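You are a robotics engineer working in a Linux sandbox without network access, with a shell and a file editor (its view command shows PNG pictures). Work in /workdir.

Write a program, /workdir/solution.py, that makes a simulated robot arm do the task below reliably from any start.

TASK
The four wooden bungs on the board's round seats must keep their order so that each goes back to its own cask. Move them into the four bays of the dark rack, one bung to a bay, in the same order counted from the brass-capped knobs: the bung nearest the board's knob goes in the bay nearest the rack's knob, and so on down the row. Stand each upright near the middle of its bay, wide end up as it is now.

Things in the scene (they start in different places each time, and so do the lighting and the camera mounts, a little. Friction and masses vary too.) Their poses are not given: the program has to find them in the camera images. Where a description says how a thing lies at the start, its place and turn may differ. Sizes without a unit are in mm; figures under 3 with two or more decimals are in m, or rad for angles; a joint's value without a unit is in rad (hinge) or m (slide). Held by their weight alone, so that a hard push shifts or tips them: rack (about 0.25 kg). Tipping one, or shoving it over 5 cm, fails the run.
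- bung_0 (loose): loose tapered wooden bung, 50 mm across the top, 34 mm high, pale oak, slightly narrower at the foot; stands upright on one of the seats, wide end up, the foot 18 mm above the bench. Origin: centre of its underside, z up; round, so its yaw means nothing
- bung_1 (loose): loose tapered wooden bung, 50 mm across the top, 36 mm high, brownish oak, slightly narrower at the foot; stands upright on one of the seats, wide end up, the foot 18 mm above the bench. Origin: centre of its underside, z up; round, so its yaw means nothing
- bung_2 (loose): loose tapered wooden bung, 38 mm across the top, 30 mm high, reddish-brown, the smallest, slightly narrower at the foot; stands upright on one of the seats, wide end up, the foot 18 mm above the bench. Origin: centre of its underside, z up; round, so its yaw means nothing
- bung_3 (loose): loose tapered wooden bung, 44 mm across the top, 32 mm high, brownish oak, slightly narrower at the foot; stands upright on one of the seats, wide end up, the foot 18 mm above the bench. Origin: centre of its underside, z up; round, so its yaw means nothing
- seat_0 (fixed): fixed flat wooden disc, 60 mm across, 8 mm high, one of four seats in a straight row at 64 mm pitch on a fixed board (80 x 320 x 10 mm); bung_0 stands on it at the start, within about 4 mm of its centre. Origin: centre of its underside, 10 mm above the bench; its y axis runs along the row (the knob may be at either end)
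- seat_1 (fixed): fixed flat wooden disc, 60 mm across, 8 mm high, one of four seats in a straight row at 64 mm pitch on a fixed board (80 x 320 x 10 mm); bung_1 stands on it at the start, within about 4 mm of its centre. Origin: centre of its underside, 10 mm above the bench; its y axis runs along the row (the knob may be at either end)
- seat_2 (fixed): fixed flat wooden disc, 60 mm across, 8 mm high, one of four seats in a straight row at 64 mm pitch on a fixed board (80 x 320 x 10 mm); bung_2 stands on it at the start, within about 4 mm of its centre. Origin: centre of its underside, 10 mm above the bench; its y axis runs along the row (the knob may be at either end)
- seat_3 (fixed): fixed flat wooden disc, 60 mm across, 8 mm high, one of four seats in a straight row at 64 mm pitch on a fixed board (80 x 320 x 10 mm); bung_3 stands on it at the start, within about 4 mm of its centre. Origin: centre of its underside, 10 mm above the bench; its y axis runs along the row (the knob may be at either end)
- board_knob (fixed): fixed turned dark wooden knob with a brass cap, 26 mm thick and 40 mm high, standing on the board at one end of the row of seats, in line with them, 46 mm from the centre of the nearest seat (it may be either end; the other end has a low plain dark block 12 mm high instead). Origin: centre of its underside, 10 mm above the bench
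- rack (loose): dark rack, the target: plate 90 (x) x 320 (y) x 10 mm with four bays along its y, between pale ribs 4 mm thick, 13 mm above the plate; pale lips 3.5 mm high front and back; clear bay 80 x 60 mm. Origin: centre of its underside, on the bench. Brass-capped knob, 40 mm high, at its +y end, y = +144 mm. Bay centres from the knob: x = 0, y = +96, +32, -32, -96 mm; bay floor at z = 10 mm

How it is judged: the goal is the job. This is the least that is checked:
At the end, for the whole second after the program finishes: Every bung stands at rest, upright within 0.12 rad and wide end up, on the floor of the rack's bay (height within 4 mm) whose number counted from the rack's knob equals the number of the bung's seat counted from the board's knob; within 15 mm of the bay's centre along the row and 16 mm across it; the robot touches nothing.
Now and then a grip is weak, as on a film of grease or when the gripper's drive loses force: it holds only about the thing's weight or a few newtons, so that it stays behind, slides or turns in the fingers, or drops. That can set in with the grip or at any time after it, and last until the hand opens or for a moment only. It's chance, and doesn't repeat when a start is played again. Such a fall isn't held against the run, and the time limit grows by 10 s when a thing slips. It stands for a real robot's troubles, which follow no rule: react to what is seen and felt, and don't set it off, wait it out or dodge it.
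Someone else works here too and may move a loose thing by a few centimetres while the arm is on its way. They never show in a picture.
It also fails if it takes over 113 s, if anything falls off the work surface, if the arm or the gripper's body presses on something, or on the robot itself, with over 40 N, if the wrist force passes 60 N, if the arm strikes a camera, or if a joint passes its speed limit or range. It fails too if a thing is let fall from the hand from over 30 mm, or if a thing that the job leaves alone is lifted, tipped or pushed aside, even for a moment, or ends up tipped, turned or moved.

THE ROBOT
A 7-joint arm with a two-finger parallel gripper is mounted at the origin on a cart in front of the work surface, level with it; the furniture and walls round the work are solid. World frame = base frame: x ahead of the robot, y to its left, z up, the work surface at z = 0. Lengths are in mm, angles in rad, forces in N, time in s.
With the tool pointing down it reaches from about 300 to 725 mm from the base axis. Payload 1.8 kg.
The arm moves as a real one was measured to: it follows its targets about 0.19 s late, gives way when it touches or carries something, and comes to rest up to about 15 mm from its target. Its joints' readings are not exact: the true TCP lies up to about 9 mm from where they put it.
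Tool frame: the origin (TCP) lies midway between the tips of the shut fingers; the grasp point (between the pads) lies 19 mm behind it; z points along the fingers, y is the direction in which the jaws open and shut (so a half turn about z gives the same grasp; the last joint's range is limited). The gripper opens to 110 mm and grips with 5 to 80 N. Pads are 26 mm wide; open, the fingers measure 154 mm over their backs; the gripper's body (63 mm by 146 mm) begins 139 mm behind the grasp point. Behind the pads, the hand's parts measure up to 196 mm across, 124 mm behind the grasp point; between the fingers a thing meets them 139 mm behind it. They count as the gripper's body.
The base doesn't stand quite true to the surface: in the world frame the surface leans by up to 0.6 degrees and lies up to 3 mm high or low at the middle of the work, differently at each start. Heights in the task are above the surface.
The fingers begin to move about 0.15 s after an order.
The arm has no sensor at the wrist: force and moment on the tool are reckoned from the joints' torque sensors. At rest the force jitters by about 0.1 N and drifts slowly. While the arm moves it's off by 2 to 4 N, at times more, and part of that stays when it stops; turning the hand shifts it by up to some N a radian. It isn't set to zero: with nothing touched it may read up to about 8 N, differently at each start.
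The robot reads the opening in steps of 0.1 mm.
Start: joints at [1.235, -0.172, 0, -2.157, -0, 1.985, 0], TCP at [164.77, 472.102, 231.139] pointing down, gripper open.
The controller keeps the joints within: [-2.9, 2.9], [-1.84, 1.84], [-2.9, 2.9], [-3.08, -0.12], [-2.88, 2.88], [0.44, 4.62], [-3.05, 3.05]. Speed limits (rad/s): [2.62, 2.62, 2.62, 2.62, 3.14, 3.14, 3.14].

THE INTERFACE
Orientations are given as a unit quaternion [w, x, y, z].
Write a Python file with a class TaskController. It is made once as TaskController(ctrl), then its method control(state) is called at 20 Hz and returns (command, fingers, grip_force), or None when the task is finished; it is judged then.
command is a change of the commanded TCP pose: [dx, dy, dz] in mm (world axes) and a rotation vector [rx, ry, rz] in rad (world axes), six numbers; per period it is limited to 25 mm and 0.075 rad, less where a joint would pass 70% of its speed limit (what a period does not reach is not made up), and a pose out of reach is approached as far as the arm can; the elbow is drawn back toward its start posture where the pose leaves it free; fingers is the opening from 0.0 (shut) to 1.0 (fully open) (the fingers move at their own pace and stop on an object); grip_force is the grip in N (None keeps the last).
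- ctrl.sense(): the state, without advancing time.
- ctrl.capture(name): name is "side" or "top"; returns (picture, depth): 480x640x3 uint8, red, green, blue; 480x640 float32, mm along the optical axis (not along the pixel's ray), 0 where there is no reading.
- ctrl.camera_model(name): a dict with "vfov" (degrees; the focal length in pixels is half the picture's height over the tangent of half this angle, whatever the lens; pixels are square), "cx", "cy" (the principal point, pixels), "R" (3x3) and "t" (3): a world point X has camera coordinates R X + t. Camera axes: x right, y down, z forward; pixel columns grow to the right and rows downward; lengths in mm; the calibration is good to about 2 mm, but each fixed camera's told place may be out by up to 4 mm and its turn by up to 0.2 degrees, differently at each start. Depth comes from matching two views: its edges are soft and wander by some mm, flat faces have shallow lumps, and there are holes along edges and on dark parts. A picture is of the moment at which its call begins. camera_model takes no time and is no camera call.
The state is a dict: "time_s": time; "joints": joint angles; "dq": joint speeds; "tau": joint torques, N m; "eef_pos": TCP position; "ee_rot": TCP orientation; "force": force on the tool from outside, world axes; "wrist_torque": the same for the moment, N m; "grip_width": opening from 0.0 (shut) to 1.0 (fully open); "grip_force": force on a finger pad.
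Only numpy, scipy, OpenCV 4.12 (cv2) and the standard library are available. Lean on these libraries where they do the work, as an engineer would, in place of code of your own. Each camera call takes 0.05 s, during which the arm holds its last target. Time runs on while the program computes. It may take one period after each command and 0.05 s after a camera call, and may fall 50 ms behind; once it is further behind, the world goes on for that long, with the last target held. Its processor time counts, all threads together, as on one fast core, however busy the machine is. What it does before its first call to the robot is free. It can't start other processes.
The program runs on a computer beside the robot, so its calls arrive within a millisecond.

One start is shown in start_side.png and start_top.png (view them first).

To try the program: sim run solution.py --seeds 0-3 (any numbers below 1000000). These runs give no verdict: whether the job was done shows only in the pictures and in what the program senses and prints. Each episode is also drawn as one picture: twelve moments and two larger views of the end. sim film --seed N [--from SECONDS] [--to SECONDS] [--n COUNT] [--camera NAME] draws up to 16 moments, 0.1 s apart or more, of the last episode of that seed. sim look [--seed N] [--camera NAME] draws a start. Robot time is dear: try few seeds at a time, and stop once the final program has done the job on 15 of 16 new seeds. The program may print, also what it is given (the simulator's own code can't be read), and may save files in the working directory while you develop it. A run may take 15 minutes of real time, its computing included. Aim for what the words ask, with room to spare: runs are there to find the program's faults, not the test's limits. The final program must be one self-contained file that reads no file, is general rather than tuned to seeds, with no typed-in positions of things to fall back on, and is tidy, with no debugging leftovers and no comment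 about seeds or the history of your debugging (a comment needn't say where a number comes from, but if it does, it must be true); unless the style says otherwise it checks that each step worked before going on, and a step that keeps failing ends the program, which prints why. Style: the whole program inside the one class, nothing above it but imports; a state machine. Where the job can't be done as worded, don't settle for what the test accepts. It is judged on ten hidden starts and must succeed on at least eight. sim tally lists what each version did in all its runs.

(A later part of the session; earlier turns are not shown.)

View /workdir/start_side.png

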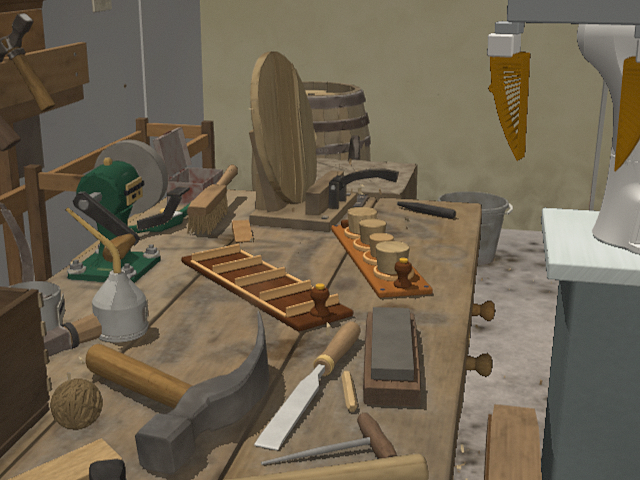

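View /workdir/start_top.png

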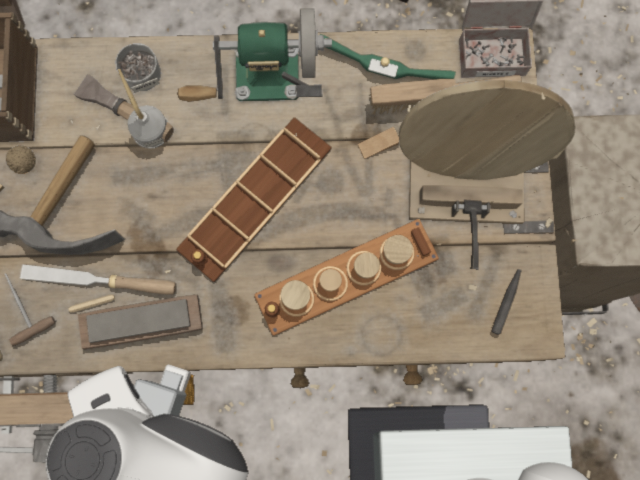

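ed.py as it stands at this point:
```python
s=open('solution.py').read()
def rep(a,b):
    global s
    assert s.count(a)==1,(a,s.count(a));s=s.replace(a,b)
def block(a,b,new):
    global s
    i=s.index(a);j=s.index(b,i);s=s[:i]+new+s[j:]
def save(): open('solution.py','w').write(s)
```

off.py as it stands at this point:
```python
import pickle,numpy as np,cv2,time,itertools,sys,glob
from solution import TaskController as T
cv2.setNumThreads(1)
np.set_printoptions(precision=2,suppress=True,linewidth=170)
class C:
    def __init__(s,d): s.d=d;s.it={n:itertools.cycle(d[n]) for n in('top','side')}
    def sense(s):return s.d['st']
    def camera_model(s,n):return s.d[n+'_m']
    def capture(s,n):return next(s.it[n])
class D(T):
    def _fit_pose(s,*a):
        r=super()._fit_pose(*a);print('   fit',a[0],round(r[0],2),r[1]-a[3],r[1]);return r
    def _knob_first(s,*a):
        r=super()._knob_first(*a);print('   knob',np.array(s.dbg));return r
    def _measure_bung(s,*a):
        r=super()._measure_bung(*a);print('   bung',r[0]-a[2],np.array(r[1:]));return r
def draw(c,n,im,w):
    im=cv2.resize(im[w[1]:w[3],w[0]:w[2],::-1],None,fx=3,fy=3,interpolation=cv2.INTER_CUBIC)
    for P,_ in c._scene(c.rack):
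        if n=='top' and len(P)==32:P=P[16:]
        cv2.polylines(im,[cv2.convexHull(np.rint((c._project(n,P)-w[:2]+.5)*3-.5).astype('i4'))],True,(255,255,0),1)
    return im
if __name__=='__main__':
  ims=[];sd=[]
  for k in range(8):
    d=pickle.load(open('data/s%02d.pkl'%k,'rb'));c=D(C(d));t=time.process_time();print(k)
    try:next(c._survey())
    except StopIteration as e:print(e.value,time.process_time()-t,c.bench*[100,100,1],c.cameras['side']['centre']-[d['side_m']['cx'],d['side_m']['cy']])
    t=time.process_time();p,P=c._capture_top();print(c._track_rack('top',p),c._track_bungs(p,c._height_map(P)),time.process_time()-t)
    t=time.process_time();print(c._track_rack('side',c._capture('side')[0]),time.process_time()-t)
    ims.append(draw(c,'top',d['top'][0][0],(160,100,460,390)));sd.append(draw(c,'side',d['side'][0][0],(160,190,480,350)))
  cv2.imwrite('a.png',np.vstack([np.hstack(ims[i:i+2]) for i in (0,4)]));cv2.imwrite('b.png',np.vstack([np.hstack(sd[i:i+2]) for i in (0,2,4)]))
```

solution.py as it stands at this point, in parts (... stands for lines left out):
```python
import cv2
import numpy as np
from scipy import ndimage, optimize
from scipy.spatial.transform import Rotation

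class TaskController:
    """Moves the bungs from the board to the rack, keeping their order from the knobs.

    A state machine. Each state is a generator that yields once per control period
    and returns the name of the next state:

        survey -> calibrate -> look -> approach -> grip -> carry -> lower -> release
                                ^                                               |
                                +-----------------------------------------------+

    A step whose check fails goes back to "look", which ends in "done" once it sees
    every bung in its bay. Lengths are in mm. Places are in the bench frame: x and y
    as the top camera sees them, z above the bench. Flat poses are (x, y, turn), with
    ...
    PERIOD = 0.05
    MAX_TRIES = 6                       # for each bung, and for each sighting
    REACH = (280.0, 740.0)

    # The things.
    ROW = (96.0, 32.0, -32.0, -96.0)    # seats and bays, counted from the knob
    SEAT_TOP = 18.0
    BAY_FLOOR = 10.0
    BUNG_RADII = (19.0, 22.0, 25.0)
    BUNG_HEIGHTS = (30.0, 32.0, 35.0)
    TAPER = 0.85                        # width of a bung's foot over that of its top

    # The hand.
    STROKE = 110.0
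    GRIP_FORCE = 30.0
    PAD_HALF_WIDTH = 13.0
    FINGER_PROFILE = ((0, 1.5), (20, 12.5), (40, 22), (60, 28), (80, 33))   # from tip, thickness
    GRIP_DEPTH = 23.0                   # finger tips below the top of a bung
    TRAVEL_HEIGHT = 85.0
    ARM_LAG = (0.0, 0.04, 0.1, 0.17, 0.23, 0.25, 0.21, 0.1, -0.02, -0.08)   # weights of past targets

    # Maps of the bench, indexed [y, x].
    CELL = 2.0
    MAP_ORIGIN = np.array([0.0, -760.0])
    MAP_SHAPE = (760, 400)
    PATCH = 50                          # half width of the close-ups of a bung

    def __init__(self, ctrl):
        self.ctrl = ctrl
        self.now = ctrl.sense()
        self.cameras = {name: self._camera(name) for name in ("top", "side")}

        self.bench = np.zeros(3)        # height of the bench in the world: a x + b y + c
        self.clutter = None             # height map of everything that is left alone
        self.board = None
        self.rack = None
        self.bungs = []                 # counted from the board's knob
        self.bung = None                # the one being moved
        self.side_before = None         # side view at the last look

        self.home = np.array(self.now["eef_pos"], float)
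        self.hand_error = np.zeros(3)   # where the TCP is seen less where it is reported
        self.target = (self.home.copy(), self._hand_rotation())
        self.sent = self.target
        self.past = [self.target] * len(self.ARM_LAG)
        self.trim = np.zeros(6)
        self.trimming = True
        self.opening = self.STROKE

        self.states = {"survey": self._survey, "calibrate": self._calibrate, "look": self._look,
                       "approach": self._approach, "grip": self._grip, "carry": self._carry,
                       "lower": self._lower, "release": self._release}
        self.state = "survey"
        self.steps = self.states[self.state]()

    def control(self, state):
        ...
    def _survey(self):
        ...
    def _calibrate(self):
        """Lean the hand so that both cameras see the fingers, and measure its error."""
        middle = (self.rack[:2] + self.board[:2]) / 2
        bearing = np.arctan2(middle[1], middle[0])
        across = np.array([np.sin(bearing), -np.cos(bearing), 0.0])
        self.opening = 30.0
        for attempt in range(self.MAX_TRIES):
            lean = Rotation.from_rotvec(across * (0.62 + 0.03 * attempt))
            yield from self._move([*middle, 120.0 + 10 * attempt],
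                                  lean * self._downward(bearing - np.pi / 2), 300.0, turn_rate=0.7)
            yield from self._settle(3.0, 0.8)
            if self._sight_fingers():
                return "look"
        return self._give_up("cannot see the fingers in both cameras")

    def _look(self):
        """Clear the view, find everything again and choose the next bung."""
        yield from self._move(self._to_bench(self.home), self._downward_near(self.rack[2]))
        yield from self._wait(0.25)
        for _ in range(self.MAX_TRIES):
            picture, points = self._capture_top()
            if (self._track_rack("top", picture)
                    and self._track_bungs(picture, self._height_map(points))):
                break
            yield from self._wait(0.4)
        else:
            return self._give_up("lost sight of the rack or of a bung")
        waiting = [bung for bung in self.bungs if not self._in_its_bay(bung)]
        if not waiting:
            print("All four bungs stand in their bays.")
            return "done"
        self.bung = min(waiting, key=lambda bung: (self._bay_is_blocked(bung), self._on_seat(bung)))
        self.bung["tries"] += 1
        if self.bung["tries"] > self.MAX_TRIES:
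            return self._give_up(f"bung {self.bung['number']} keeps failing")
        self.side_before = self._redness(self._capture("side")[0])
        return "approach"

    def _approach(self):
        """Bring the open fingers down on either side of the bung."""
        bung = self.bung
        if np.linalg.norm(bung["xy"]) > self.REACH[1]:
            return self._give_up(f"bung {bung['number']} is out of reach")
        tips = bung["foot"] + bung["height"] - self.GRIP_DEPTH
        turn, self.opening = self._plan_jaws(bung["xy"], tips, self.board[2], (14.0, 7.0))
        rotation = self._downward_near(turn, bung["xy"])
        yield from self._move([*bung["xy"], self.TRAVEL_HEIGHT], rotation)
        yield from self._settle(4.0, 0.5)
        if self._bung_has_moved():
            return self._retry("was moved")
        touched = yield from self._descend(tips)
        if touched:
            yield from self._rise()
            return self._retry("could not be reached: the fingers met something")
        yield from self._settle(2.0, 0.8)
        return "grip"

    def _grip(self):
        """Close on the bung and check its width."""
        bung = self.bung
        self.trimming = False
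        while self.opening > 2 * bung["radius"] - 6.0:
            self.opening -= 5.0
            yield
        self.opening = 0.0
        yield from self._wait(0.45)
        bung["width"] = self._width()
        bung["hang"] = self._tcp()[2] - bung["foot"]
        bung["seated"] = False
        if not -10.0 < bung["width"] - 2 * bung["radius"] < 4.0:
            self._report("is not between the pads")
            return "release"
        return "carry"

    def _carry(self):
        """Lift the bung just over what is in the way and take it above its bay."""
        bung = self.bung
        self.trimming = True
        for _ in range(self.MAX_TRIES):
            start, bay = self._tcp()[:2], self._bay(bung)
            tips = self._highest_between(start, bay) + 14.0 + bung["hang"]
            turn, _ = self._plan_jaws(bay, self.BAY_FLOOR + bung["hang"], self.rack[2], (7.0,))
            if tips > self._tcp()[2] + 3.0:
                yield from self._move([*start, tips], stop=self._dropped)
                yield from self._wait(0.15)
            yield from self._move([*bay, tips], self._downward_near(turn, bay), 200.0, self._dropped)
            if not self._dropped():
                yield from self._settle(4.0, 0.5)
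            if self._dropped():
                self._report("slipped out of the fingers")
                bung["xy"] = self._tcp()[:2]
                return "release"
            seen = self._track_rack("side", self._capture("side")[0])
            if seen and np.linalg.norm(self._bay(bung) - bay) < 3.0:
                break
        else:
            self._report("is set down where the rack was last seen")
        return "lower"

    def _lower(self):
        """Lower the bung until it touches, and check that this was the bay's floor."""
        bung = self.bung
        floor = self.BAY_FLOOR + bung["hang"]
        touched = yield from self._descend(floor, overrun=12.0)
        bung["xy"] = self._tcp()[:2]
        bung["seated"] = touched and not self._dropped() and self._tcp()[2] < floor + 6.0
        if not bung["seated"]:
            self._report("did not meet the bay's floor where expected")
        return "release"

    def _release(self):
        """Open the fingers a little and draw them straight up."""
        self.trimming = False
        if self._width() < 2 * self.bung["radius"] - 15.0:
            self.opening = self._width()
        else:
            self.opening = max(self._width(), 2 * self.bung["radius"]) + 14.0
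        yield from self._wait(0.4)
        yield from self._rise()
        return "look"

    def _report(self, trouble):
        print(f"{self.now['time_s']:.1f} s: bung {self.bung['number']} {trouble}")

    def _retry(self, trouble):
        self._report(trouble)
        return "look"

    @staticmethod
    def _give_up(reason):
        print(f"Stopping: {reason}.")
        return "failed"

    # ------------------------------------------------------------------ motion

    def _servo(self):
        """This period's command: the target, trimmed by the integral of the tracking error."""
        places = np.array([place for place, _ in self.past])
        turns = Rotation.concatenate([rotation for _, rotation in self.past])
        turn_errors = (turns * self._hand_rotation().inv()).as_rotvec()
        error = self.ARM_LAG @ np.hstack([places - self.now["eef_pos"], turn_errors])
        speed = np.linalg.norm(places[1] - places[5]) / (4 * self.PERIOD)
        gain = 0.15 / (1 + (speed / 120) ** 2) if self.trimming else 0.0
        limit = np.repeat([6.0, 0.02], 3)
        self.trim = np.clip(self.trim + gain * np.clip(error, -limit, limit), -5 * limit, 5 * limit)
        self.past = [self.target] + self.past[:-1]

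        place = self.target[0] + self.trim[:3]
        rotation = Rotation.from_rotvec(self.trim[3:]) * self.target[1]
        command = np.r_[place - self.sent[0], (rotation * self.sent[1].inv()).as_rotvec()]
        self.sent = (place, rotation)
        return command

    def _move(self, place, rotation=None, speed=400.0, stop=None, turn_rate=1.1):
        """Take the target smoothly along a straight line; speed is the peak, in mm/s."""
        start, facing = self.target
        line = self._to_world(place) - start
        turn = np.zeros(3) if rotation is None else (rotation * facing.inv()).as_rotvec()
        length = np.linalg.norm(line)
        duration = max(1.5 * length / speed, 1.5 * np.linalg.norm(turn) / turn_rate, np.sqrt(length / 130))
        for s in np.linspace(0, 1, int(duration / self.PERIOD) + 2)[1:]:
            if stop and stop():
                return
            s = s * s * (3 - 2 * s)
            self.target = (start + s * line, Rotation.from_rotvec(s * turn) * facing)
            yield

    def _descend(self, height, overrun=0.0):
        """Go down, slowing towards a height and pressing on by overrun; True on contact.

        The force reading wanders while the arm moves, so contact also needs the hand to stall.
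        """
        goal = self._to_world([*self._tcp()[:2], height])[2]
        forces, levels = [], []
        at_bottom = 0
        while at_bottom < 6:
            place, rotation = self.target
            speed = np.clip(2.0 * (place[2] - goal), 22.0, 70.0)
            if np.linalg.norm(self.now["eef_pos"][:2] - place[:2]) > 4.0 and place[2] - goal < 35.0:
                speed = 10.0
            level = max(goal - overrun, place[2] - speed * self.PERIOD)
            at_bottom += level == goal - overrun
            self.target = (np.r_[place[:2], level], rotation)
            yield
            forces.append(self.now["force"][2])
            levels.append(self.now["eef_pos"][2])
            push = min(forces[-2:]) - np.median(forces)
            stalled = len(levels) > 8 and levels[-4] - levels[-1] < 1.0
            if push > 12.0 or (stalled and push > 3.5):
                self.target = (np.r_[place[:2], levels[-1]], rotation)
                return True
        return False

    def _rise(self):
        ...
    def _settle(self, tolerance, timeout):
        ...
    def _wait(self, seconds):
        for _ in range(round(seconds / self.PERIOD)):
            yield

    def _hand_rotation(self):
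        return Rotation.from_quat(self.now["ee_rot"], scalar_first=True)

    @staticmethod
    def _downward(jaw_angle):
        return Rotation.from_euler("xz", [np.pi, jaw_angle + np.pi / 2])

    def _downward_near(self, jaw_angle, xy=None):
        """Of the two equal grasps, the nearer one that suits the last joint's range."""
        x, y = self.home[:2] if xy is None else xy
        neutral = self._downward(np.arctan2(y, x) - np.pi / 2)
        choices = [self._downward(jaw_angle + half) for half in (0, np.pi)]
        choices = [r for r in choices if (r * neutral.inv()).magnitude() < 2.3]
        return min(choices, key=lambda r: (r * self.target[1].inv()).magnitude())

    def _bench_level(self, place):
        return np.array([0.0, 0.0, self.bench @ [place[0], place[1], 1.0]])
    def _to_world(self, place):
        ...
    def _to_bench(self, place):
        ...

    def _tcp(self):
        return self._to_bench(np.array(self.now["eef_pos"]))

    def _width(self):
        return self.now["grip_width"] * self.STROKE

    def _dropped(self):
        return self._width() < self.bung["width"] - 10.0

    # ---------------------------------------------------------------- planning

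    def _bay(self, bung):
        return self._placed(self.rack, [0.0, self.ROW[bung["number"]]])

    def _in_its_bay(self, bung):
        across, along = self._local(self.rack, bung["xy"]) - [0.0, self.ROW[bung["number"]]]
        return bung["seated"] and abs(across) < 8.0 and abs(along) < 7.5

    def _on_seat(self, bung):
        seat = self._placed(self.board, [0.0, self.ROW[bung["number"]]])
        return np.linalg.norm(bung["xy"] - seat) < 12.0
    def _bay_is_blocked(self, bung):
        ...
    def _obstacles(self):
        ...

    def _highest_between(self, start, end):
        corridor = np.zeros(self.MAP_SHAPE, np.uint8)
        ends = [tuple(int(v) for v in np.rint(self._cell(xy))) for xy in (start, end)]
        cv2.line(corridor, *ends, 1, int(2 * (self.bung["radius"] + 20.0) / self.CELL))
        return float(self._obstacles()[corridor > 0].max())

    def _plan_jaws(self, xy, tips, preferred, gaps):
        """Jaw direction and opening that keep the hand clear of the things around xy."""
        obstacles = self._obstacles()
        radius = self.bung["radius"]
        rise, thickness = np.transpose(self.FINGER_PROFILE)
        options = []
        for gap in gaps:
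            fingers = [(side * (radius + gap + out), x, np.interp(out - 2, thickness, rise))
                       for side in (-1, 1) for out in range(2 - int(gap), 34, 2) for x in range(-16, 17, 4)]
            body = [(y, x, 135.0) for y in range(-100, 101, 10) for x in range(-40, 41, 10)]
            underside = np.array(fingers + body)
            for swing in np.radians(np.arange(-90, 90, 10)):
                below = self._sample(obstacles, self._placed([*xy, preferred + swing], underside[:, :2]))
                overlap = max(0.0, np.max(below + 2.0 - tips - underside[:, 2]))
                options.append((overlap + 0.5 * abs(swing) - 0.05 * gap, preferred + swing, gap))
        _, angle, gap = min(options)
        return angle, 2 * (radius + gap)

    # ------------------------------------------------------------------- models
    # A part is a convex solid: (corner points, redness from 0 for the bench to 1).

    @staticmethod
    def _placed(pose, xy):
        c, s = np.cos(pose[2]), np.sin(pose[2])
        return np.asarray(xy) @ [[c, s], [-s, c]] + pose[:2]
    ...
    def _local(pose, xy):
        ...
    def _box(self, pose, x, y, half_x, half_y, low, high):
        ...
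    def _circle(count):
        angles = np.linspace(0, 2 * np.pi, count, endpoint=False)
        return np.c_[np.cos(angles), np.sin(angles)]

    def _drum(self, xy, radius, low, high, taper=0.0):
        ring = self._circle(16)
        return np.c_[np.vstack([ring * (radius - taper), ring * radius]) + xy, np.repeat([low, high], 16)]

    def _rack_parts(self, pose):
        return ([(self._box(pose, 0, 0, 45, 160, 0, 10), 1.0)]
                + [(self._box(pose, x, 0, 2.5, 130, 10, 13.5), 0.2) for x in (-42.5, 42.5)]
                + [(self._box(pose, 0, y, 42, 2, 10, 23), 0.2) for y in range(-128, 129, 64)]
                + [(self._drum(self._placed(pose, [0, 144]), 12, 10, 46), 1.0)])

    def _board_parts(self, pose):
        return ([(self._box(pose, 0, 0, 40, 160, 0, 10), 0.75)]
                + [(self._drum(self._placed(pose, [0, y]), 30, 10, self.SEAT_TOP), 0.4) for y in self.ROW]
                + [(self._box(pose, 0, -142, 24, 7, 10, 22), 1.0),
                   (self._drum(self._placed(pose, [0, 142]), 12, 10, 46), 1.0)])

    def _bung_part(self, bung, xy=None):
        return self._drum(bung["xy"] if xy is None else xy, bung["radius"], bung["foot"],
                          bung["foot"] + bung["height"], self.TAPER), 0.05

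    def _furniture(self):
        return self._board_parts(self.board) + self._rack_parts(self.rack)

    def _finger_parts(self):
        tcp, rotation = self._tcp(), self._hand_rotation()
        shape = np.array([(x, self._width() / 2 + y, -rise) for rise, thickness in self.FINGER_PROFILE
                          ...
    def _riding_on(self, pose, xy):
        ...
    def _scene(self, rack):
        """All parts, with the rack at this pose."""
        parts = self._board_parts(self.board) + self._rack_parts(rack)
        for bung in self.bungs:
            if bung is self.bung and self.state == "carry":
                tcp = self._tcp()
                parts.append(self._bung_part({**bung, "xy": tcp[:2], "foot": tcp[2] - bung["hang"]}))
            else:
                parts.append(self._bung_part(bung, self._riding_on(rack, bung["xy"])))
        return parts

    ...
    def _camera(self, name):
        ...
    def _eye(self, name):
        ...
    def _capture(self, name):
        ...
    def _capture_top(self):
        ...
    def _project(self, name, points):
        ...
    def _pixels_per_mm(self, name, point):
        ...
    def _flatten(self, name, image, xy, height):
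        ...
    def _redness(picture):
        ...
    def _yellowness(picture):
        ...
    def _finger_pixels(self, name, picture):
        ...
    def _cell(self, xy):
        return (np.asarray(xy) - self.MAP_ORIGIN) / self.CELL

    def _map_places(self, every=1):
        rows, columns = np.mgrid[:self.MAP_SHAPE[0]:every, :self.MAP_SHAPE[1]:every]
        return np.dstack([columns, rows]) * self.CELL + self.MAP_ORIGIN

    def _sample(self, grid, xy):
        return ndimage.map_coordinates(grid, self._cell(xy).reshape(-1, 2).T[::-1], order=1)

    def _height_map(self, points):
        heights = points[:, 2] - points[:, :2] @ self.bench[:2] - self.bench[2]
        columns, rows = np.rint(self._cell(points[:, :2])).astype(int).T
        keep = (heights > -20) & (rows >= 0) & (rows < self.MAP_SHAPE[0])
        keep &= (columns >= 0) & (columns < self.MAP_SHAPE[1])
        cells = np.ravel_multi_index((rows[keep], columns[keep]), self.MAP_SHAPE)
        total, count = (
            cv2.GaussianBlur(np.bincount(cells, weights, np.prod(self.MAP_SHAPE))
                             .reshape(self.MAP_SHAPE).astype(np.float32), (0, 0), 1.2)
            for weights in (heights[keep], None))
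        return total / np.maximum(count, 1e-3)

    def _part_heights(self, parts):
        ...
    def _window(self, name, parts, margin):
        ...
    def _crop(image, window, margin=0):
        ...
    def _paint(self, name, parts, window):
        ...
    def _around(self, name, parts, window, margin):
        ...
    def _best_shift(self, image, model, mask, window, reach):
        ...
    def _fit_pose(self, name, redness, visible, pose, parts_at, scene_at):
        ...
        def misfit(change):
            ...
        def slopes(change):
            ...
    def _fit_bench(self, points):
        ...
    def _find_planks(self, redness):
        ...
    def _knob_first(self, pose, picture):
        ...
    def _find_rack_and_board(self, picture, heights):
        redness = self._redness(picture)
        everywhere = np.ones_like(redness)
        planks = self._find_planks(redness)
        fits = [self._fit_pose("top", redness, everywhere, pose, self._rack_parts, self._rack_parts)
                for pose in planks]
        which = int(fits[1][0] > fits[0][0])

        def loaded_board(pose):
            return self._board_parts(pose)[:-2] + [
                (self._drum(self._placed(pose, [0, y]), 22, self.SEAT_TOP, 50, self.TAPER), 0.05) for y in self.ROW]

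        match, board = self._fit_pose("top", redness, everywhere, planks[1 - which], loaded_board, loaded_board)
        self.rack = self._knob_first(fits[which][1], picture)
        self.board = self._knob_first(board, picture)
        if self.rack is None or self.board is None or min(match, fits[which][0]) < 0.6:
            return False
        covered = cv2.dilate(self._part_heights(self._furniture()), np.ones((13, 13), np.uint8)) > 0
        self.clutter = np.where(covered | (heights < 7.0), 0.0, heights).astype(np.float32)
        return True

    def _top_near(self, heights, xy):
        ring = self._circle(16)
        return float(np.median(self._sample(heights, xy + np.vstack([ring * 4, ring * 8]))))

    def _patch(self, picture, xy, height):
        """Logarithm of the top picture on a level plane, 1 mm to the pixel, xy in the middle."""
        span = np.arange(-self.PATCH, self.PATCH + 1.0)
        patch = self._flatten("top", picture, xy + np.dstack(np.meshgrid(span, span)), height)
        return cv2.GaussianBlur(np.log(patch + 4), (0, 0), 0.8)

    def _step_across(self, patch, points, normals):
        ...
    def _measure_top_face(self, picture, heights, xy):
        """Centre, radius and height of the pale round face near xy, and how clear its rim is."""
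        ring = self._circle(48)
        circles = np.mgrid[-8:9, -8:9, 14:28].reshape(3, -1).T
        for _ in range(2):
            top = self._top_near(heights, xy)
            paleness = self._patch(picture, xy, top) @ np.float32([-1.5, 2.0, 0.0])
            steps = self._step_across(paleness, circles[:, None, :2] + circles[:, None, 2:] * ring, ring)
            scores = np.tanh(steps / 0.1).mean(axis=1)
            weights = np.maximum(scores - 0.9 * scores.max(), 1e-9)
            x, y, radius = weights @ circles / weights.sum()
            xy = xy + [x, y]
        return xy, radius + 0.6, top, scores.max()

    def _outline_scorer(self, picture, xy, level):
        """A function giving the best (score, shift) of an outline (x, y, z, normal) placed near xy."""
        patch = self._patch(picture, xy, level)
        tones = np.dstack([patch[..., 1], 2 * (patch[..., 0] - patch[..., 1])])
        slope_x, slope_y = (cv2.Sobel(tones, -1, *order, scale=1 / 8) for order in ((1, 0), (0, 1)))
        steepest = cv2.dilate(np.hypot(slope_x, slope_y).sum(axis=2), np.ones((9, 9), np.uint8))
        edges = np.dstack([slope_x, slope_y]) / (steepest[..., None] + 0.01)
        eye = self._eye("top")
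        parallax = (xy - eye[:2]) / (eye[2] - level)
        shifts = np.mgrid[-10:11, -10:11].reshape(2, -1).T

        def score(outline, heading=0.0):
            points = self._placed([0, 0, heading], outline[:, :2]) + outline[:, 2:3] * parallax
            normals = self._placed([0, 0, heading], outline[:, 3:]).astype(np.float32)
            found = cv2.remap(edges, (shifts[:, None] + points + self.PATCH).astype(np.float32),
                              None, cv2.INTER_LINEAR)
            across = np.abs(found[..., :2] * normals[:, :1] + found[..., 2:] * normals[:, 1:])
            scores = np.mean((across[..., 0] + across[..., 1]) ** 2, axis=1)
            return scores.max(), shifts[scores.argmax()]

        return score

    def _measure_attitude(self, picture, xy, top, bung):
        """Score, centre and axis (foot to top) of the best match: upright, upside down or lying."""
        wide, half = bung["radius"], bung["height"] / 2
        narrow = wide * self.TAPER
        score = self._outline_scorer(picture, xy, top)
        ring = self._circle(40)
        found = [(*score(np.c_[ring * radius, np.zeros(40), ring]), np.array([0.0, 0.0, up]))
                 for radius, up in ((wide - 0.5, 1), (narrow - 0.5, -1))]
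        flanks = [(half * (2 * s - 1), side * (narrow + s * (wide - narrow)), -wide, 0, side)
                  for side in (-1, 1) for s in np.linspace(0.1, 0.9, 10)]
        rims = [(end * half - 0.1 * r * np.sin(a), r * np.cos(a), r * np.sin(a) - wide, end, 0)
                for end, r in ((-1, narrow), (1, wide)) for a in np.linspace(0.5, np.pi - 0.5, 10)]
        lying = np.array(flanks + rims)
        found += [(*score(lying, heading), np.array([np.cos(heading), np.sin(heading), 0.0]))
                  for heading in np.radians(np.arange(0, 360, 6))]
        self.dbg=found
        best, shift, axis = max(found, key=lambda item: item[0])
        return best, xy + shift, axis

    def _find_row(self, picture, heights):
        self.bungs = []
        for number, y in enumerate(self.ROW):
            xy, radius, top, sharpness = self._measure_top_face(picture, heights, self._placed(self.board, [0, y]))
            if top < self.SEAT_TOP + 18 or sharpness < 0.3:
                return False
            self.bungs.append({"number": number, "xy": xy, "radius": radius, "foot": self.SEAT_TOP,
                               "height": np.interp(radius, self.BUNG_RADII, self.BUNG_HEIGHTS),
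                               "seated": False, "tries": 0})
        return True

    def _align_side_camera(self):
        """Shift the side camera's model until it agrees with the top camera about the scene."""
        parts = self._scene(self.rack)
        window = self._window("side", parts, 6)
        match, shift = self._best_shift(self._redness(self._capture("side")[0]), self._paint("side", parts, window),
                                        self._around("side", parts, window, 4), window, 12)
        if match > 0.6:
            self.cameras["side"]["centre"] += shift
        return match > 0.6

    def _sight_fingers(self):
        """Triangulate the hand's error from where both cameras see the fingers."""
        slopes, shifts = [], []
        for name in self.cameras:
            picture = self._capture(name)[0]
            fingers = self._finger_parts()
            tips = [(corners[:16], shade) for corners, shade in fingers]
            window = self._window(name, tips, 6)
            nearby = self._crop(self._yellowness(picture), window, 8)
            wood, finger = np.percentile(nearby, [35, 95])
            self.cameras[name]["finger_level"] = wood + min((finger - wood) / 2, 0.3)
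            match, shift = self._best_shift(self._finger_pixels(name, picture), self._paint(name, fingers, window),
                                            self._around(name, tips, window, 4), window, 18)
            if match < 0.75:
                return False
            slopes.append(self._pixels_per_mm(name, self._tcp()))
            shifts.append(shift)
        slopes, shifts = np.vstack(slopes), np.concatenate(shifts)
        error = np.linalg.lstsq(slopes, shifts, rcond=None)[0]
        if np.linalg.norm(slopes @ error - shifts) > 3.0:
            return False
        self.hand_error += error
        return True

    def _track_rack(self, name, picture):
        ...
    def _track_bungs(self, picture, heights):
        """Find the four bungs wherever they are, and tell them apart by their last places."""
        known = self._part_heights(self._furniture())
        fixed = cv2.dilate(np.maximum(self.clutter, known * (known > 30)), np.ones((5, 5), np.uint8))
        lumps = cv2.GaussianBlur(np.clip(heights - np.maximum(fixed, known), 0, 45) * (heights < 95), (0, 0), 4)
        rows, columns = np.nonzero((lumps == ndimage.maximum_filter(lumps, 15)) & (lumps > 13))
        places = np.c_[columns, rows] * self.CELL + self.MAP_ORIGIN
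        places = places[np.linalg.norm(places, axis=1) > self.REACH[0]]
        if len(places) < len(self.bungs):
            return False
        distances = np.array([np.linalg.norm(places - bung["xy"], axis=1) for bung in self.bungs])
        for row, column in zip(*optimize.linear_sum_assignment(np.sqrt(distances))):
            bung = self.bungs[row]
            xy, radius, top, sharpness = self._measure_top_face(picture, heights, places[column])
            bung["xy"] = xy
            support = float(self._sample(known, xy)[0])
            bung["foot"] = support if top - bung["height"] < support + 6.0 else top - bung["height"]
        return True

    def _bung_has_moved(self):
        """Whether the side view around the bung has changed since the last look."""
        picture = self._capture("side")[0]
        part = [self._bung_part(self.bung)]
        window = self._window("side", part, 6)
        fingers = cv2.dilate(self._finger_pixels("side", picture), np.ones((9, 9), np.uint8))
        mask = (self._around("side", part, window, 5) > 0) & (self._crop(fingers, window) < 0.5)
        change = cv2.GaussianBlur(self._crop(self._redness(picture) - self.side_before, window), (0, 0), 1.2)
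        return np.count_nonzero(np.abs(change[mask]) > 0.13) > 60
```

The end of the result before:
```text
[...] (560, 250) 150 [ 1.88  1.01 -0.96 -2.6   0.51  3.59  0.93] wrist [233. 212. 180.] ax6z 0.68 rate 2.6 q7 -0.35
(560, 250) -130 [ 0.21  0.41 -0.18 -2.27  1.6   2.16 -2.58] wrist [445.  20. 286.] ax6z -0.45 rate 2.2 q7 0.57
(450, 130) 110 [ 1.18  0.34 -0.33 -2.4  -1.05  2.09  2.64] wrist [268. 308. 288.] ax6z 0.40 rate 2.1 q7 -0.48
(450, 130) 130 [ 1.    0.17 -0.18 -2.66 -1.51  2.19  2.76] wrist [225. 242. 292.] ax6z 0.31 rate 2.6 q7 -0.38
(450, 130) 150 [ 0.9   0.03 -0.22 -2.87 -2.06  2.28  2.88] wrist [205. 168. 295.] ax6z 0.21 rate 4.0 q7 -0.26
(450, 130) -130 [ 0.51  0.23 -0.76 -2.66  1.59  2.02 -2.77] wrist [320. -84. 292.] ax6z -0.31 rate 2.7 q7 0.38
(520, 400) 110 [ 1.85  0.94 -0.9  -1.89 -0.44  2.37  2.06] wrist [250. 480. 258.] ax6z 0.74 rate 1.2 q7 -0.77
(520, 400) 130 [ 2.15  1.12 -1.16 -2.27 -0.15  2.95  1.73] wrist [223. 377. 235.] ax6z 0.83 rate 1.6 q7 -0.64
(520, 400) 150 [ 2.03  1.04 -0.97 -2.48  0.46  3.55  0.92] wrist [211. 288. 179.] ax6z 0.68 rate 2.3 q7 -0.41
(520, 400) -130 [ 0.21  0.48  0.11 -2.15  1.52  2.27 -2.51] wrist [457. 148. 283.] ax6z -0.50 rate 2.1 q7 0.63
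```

```bash
cd /workdir; python3 - <<'E'
from ed import *
block('''        survey -> calibrate''','''    PERIOD''','''        survey -> calibrate -> look -> approach -> grip -> carry -> lower -> release -> look
                                                        -> stand_up --------> release -> look

    A step whose check fails goes back to "look", which ends in "done" once it sees
    every bung upright in its bay. "stand_up" is for a bung that has fallen over.

    Lengths are in mm. Places are in the bench frame: x and y as the top camera sees
    them, z above the bench. Flat poses are (x, y, turn), with the knob towards +y.
    """

''')
block("    BUNG_RADII","    TAPER","    BUNG_SIZES = ((19.0, 30.0), (22.0, 32.0), (25.0, 35.0))     # top radius, height\n")
rep("    GRIP_DEPTH = 23.0                   # finger tips below the top of a bung\n","    TIP_CLEARANCE = 8.0                 # finger tips above the foot of a gripped bung\n    STAND_UP_LEAN = 1.0                 # leaves a lying bung near enough upright to settle\n")
rep('''        self.opening = self.STROKE

''','''        self.opening = self.STROKE
        self.release_opening = self.STROKE

''')
rep('''"lower": self._lower, "release"''','''"lower": self._lower, "stand_up": self._stand_up, "release"''')
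rep("(0.62 + 0.03 * attempt)","(0.7 + 0.03 * attempt)")
rep("if match < 0.75:","if match < 0.7:")
block("    def _look(self)","    def _report",'''    def _look(self):
        """Clear the view, find everything again and choose the next bung."""
        yield from self._move(self._to_bench(self.home), self._downward_near(self.rack[2], self.home))
        yield from self._wait(0.25)
        for _ in range(self.MAX_TRIES):
            before = [bung["xy"] for bung in self.bungs]
            picture, points = self._capture_top()
            seen = self._track_rack("top", picture) and self._track_bungs(picture, self._height_map(points))
            rolling = any(bung["axis"][2] == 0 and np.linalg.norm(bung["xy"] - xy) > 3.0
                          for bung, xy in zip(self.bungs, before))
            if seen and not rolling:
                break
            yield from self._wait(0.2)
        if not seen:
            return self._give_up("lost sight of the rack or of a bung")
        waiting = [bung for bung in self.bungs if not self._in_its_bay(bung)]
        if not waiting:
            print("All four bungs stand upright in their bays.")
            return "done"
        self.bung = min(waiting, key=lambda bung: (self._bay_is_blocked(bung), self._on_seat(bung)))
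        self.bung["tries"] += 1
        if self.bung["tries"] > self.MAX_TRIES:
            return self._give_up(f"bung {self.bung['number']} keeps failing")
        self.side_before = self._redness(self._capture("side")[0])
        return "approach"

    def _approach(self):
        """Bring the open fingers down on either side of the bung."""
        bung = self.bung
        if np.linalg.norm(bung["xy"]) > self.REACH[1]:
            return self._give_up(f"bung {bung['number']} is out of reach")
        place, jaw_angle, self.opening = self._plan_grasp()
        self.release_opening = self.opening
        yield from self._move([*place[:2], self.TRAVEL_HEIGHT], self._downward_near(jaw_angle, place))
        yield from self._settle(4.0, 0.5)
        if self._bung_has_moved():
            self._report("is no longer where it was seen")
            return "look"
        if (yield from self._descend(place[2])):
            self._report("was not reached: the fingers met something")
            yield from self._rise()
            return "look"
        yield from self._settle(2.0, 0.8)
        return "grip"

    def _grip(self):
        """Close on the bung, and check the width and the force of the grip."""
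        bung = self.bung
        bung["seated"] = False
        self.trimming = False
        for _ in range(3):
            while self.opening > 2 * bung["radius"] - 6.0:
                self.opening -= 5.0
                yield
            self.opening = 0.0
            yield from self._wait(0.45)
            if not -11.0 < self._width() - 2 * bung["radius"] < 4.0:
                self._report("is not between the pads")
                return "release"
            if self.now["grip_force"] > self.GRIP_FORCE / 2:
                bung["width"] = self._width()
                bung["held"] = self._hand_rotation().inv().apply(self._bung_part(bung)[0] - self._tcp())
                self.trimming = True
                return "carry" if bung["axis"][2] == 1 else "stand_up"
            self._report("is gripped too weakly")
            self.opening = self.release_opening
            yield from self._wait(0.35)
        return "release"

    def _carry(self):
        """Take the bung above its bay, and check from the side that the rack is still there."""
        bung = self.bung
        for _ in range(self.MAX_TRIES):
            bay = self._bay(bung)
            jaw_angle, opening = self._plan_placing(bay)
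            yield from self._transfer(bay, self._downward_near(jaw_angle, bay))
            yield from self._settle(4.0, 0.5)
            if self._dropped():
                return self._lose_bung()
            seen = self._track_rack("side", self._capture("side")[0])
            if seen and np.linalg.norm(self._bay(bung) - bay) < 3.0:
                break
        else:
            self._report("goes to where the rack was last seen")
        self.release_opening = opening
        return "lower"

    def _lower(self):
        """Lower the bung until it touches, and check that this was the bay's floor."""
        bung = self.bung
        floor = self.BAY_FLOOR + self._hang()
        touched = yield from self._descend(floor, overrun=12.0)
        if self._dropped():
            return self._lose_bung()
        bung["xy"] = self._tcp()[:2]
        bung["seated"] = touched and self._tcp()[2] < floor + 7.0
        if not bung["seated"]:
            self._report("did not meet the bay's floor where expected")
        return "release"

    def _stand_up(self):
        """Lean the hand so that the wide end rises, and set the bung down on free bench.

        A lying bung settles on its foot; one that was upside down comes to lie on its side.
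        """
        self._report("has fallen over")
        plan = self._plan_standing_up()
        if plan is None:
            self._give_up("no free place on the bench to stand a bung up")
            yield from self._descend(self.bung["foot"] + self._hang(), overrun=12.0)
            self.opening = self.release_opening
            yield from self._wait(0.4)
            return "failed"
        spot, halfway, turned, leaning = plan
        yield from self._transfer(spot, halfway)
        above = [*spot, max(self._tcp()[2], self.TRAVEL_HEIGHT)]
        yield from self._move(above, turned, stop=self._dropped)
        yield from self._move(above, leaning, stop=self._dropped, turn_rate=0.75)
        yield from self._settle(4.0, 0.5)
        if self._dropped():
            return self._lose_bung()
        yield from self._descend(self._hang(), overrun=15.0)
        self.bung["xy"] = spot
        self.release_opening = 2 * self.bung["radius"] + 30.0
        return "release"

    def _release(self):
        """Open the fingers a little and draw them straight up."""
        self.trimming = False
        self.opening = self.release_opening
        yield from self._wait(0.4)
        yield from self._rise()
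        return "look"

    def _lose_bung(self):
        self._report("slipped out of the fingers")
        self.bung["xy"] = self._tcp()[:2]
        self.release_opening = self._width()
        return "release"

''')
block("    def _retry","    @staticmethod\n    def _give_up","")
rep('''    def _descend(self''','''    def _transfer(self, xy, rotation):
        """Lift the held bung just over what is in the way and take it above xy.

        A change in the grip's width means that the bung may hang lower, so the hand climbs.
        """
        start = self._tcp()
        height = self._highest_between(start[:2], xy) + self._hang() + 14.0
        if not self._on_seat(self.bung):
            height += 8.0
        if height > start[2] + 3.0:
            yield from self._move([*start[:2], height], stop=self._dropped)
            yield from self._wait(0.15)
        climb = 0.0
        for _ in self._move([*xy, height], rotation, 200.0, self._dropped):
            if climb or abs(self._width() - self.bung["width"]) > 1.0:
                climb = min(climb + 3.0, 15.0)
            self.target = (self.target[0] + [0, 0, climb], self.target[1])
            yield

    def _descend(self''')
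rep('''    def _downward_near(self, jaw_angle, xy=None):
        """Of the two equal grasps, the nearer one that suits the last joint's range."""
        x, y = self.home[:2] if xy is None else xy
        neutral = self._downward(np.arctan2(y, x) - np.pi / 2)
''','''    @staticmethod
    def _neutral_jaw_angle(place):
        """The direction of the jaws at a place with the last joint in the middle of its range."""
        return np.arctan2(place[1], place[0]) - np.pi / 2

    def _downward_near(self, jaw_angle, place):
        """Of the two equal grasps, the nearer one that suits the last joint's range."""
        neutral = self._downward(self._neutral_jaw_angle(place))
''')
rep('''        bearing = np.arctan2(middle[1], middle[0])
        across = np.array([np.sin(bearing), -np.cos(bearing), 0.0])
''','''        jaw_angle = self._neutral_jaw_angle(middle)
        across = np.array([np.cos(jaw_angle), np.sin(jaw_angle), 0.0])
''')
rep("lean * self._downward(bearing - np.pi / 2)","lean * self._downward(jaw_angle)")
rep('''    def _dropped(self):
        return self._width() < self.bung["width"] - 10.0
''','''    def _dropped(self):
        return self._width() < self.bung["width"] - 12.0

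    def _held_corners(self):
        return self._tcp() + self._hand_rotation().apply(self.bung["held"])

    def _hang(self):
        """How far the held bung reaches below the TCP."""
        return self._tcp()[2] - self._held_corners()[:, 2].min()
''')
rep('''return bung["seated"] and abs''','''return bung["seated"] and bung["axis"][2] == 1 and abs''')
block("    def _plan_jaws","    # ------------------------------------------------------------------- models",'''    def _hand_points(self, opening):
        """Points just outside the fingers, the gripper's body and the wrist, in the tool frame."""
        rises, thicknesses = np.transpose(self.FINGER_PROFILE)
        fingers = [(x, side * (opening / 2 + y), -rise) for rise in range(0, 81, 4) for side in (-1, 1)
                   for y in (-2, np.interp(rise, rises, thicknesses) + 2) for x in range(-16, 17, 4)]
        body = [(x, y, -140) for x in (-40, 0, 40) for y in range(-100, 101, 10)]
        wrist = [(x, y, -rise) for x, y in self._circle(24) * 90 for rise in (270, 350, 430)]
        return np.array(fingers + body + wrist)

    def _overlap(self, obstacles, points):
        return np.maximum(self._sample(obstacles, points[:, :2]) + 2.0 - points[:, 2], 0.0).sum()

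    def _plan_jaws(self, place, preferred, swings, gaps, lifts):
        """TCP place, jaw direction and opening that best keep the upright hand off other things."""
        obstacles = self._obstacles()
        options = []
        for gap in gaps:
            opening = 2 * (self.bung["radius"] + gap)
            hand = self._hand_points(opening)
            for swing in swings:
                points = self._downward(preferred + swing).apply(hand) + place
                options += [(self._overlap(obstacles, points + [0, 0, lift]) + 5 * abs(swing) + lift - gap,
                             lift, preferred + swing, opening) for lift in lifts]
        _, lift, jaw_angle, opening = min(options)
        return place + [0, 0, lift], jaw_angle, opening

    def _plan_grasp(self):
        """Jaws across the row if there is room; across the wide end of a lying bung."""
        bung, axis = self.bung, self.bung["axis"]
        place = np.r_[bung["xy"] + 6.0 * axis[:2], bung["foot"] + self.TIP_CLEARANCE]
        if axis[2] == 0:
            return self._plan_jaws(place, np.arctan2(axis[1], axis[0]) + np.pi / 2, (-0.2, 0.0, 0.2),
                                   (20.0, 12.0, 6.0), np.linspace(0, bung["radius"] - 14.0, 3))
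        return self._plan_jaws(place, self.board[2], np.radians(np.arange(-90, 90, 10)), (15.0, 8.0), (0.0, 4.0, 8.0))

    def _plan_placing(self, bay):
        place = np.r_[bay, self.BAY_FLOOR + self._hang()]
        return self._plan_jaws(place, self.rack[2], np.radians(np.arange(-30, 31, 10)), (11.0, 7.0), (0.0,))[1:]

    def _plan_standing_up(self):
        """A free spot and three hand rotations: halfway turned, turned, and leaning sideways."""
        obstacles = self._obstacles()
        taken = (obstacles != 0) | (self.clutter < 0)
        room = ndimage.distance_transform_edt(~taken)[::8, ::8] * self.CELL
        places = self._map_places(8)
        reach = np.linalg.norm(places, axis=2)
        near = np.linalg.norm(places - (self.rack[:2] + self.board[:2]) / 2, axis=2) < 220.0
        free = (room > 30.0) & near & (reach > 420.0) & (reach < 620.0)
        if not free.any():
            return None
        hand = self._hand_points(2 * self.bung["radius"] + 30.0)
        tool_x, tool_y, _ = self.target[1].as_matrix().T
        wide_end = 1 if tool_x @ self.bung["axis"] > 0 else -1
        options = []
        for spot, space in zip(places[free], room[free]):
            neutral = self._neutral_jaw_angle(spot)
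            for heading in neutral + np.radians([180, 190, 200]):
                jaw_angle = heading + wide_end * np.pi / 2
                lean = Rotation.from_rotvec(self.STAND_UP_LEAN * np.array([-np.sin(heading), np.cos(heading), 0]))
                leaning = lean * self._downward(jaw_angle)
                cost = (self._overlap(obstacles, leaning.apply(hand) + [*spot, 20.0])
                        + 0.03 * np.linalg.norm(spot - self.bung["xy"]) - 0.5 * min(space, 60.0))
                options.append((cost, spot, neutral, jaw_angle, leaning))
        _, spot, neutral, jaw_angle, leaning = min(options, key=lambda option: option[0])
        offsets = np.angle(np.exp(1j * (np.array([np.arctan2(tool_y[1], tool_y[0]), jaw_angle]) - neutral)))
        return spot, self._downward(neutral + offsets.mean()), self._downward(jaw_angle), leaning

''')
block("    def _drum","    def _rack_parts",'''    def _drum(self, xy, radius, low, high):
        return np.c_[np.tile(self._circle(16) * radius + xy, (2, 1)), np.repeat([low, high], 16)]

''')
block("    def _bung_part","    def _furniture",'''    def _bung_part(self, bung):
        ring, half = self._circle(16) * bung["radius"], bung["height"] / 2
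        corners = np.c_[np.vstack([ring * self.TAPER, ring]), np.repeat([-half, half], 16)]
        x, y, z = bung["axis"]
        corners = Rotation.from_euler("yz", [np.arccos(z), np.arctan2(y, x)]).apply(corners)
        return corners + [*bung["xy"], bung["foot"] - corners[:, 2].min()], 0.05

''')
rep('''                tcp = self._tcp()
                parts.append(self._bung_part({**bung, "xy": tcp[:2], "foot": tcp[2] - bung["hang"]}))
''','''                parts.append((self._held_corners(), 0.05))
''')
rep('''self._bung_part(bung, self._riding_on(rack, bung["xy"]))''','''self._bung_part({**bung, "xy": self._riding_on(rack, bung["xy"])})''')
rep("22, self.SEAT_TOP, 50, self.TAPER)","21, self.SEAT_TOP, 50)")
rep('''    def _height_map(self, points):
''','''    def _height_map(self, points):
        """Heights above the bench; negative where nothing is seen at or above it."""
''')
rep("return total / np.maximum(count, 1e-3)","return np.where(count > 1e-3, total / np.maximum(count, 1e-3), -20.0)")
rep('''        covered = cv2.dilate(self._part_heights(self._furniture()), np.ones((13, 13), np.uint8)) > 0
        self.clutter = np.where(covered | (heights < 7.0), 0.0, heights).astype(np.float32)
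''','''        covered = cv2.dilate(self._part_heights(self._furniture()), np.ones((13, 13), np.uint8)) > 0
        arm = np.zeros(self.MAP_SHAPE, np.uint8)
        cv2.line(arm, self._pixel_of_map([0, 0]), self._pixel_of_map(self.home[:2]), 1, int(300 / self.CELL))
        self.clutter = np.where(covered | (np.abs(heights) < 8.0), 0.0, heights).astype(np.float32)
        self.clutter[(arm > 0) & (heights > 80.0)] = -20.0
''')
block("        corridor = np.zeros","    def _hand_points",'''        corridor = self._band(start, end, self.bung["radius"] + 20.0)
        return float(self._obstacles()[corridor].max())

''')
block("        arm = np.zeros","        self.clutter = np.where","")
rep("self.clutter[(arm > 0) & (heights > 80.0)] = -20.0","arm = self._band([0, 0], self.home[:2], 150.0) & (heights > 80.0)\n        self.clutter[arm] = -20.0")
rep('''    def _sample(self''','''    def _band(self, start, end, half_width):
        """Mask of the map's cells near a line."""
        ends = [tuple(int(v) for v in np.rint(self._cell(xy))) for xy in (start, end)]
        return cv2.line(np.zeros(self.MAP_SHAPE, np.uint8), *ends, 1, int(2 * half_width / self.CELL)) > 0

    def _sample(self''')
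block("    def _patch","    def _outline_scorer","")
rep('''        patch = self._patch(picture, xy, level)
''','''        span = np.arange(-self.PATCH, self.PATCH + 1.0)
        patch = self._flatten("top", picture, xy + np.dstack(np.meshgrid(span, span)), level)
        patch = cv2.GaussianBlur(np.log(patch + 4), (0, 0), 0.8)
''')
rep('''            return scores.max(), shifts[scores.argmax()]
''','''            weights = np.maximum(scores - 0.9 * scores.max(), 1e-9)
            return scores.max(), weights @ shifts / weights.sum()
''')
rep('''        ring = self._circle(40)
        found = [(*score(np.c_[ring * radius, np.zeros(40), ring]), np.array([0.0, 0.0, up]))
                 for radius, up in ((wide - 0.5, 1), (narrow - 0.5, -1))]
''','''        found = [(*score(self._rim(radius)), np.array([0.0, 0.0, up])) for radius, up in ((wide, 1), (narrow, -1))]
''')
rep('''    def _measure_attitude''','''    def _rim(self, radius):
        """Outline of a level end face, whose edge is seen a little inside its radius."""
        ring = self._circle(40)
        return np.c_[ring * (radius - 0.5), np.zeros(len(ring)), ring]

    def _measure_attitude''')
block("    def _find_row","    def _align_side",'''    def _find_row(self, picture, heights):
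        """Measure the bung on each seat, counting from the board's knob."""
        self.bungs = []
        for number, y in enumerate(self.ROW):
            seat = self._placed(self.board, [0, y])
            matches = [(*self._outline_scorer(picture, seat, self.SEAT_TOP + height)(self._rim(radius)), radius, height)
                       for radius, height in self.BUNG_SIZES]
            match, shift, radius, height = max(matches, key=lambda item: item[0])
            self.dbg=[m[0] for m in matches]
            if match < self.OUTLINE_MATCH or self._top_near(heights, seat + shift) < self.SEAT_TOP + height / 2:
                return False
            self.bungs.append({"number": number, "radius": radius, "height": height, "xy": seat + shift,
                               "foot": self.SEAT_TOP, "axis": np.array([0.0, 0.0, 1.0]),
                               "seated": False, "tries": 0})
        return True

''')
rep("    PATCH = 50  ","    OUTLINE_MATCH = 0.28                # least score of a bung's outline\n    PATCH = 50  ")
block("        distances = np.array([np.linalg.norm(places","    def _bung_has_moved",'''        distances = np.array([np.linalg.norm(places - bung["xy"], axis=1) for bung in self.bungs])
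        columns = optimize.linear_sum_assignment(np.sqrt(distances))[1]
        for bung, place in zip(self.bungs, places[columns]):
            level = self._top_near(heights, place)
            match, xy, axis = self._measure_attitude(picture, place, level, bung)
            if match < self.OUTLINE_MATCH:
                return False
            tallness = bung["height"] if axis[2] else 1.9 * bung["radius"]
            support = np.median(self._sample(known, xy + self._circle(16) * 10))
            foot = self._top_near(heights, xy) - tallness
            foot = support if foot < support + 6.0 else foot
            eye = self._eye("top")
            xy = eye[:2] + (xy - eye[:2]) * (eye[2] - foot - tallness) / (eye[2] - level)
            bung.update(xy=xy, axis=axis, foot=foot)
        return True

''')
save()
E
cat > off.py <<'E'
import pickle,numpy as np,cv2,time,itertools,sys,glob
from solution import TaskController as T
cv2.setNumThreads(1)
np.set_printoptions(precision=2,suppress=True,linewidth=170)
class C:
    def __init__(s,d): s.d=d;s.it={n:itertools.cycle(d[n]) for n in('top','side')}
    def sense(s):return s.d['st']
    def camera_model(s,n):return s.d[n+'_m']
    def capture(s,n):return next(s.it[n])
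class D(T):
    def _top_near(s,*a):
        if s.state=='survey':print(np.array(s.dbg),end=' ')
        return super()._top_near(*a)
ims=[]
for k in range(8):
    d=pickle.load(open('data/s%02d.pkl'%k,'rb'));c=D(C(d));t=time.process_time()
    try:next(c._survey())
    except StopIteration as e:print(e.value)
    c.state='look';x0=np.array([b['xy'] for b in c.bungs])
    t=time.process_time();p,P=c._capture_top();print(c._track_rack('top',p),c._track_bungs(p,c._height_map(P)),time.process_time()-t,[b['radius'] for b in c.bungs],np.abs(x0-[b['xy'] for b in c.bungs]).max())
    for b in c.bungs:
        c.bung=b;t=time.process_time();r=c._plan_grasp();print('  ',r[0][2],round(r[1]-c.board[2],2),r[2],'%.3f'%(time.process_time()-t),end='')
    t=time.process_time();pl=c._plan_standing_up();print(pl[0],time.process_time()-t)
    H=c._obstacles();im=cv2.applyColorMap(np.clip(H*2+40*(c.clutter>=0),0,255).astype('u1'),cv2.COLORMAP_TURBO)
    for q in pl[3].apply(c._hand_points(80))+[*pl[0],20]:cv2.circle(im,tuple(c._cell(q[:2]).astype(int).tolist()),1,(255,255,255))
    ims.append(im[330:740,60:].transpose(1,0,2)[::-1,::-1])
cv2.imwrite('a.png',np.vstack([np.hstack(ims[:4]),np.hstack(ims[4:])]))
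E
OMP_NUM_THREADS=1 python3 off.py
```

View /workdir/a.png

```text
[0.25 0.27 0.55] [0.29 0.59 0.37] [0.61 0.47 0.48] [0.27 0.3  0.61] calibrate
Traceback (most recent call last):
  File "/workdir/off.py", line 20, in <module>
    t=time.process_time();p,P=c._capture_top();print(c._track_rack('top',p),c._track_bungs(p,c._height_map(P)),time.process_time()-t,[b['radius'] for b in c.bungs],np.abs(x0-[b['xy'] for b in c.bungs]).max())
                                                     ~~~~~~~~~~~~~^^^^^^^^^
  File "/workdir/solution.py", line 894, in _track_rack
    visible = 1 - cv2.dilate(self._finger_pixels(name, picture), np.ones((5, 5), np.uint8))
                             ~~~~~~~~~~~~~~~~~~~^^^^^^^^^^^^^^^
  File "/workdir/solution.py", line 626, in _finger_pixels
    yellow = self._yellowness(picture) > self.cameras[name]["finger_level"]
                                         ~~~~~~~~~~~~~~~~~~^^^^^^^^^^^^^^^^
KeyError: 'finger_level'
```

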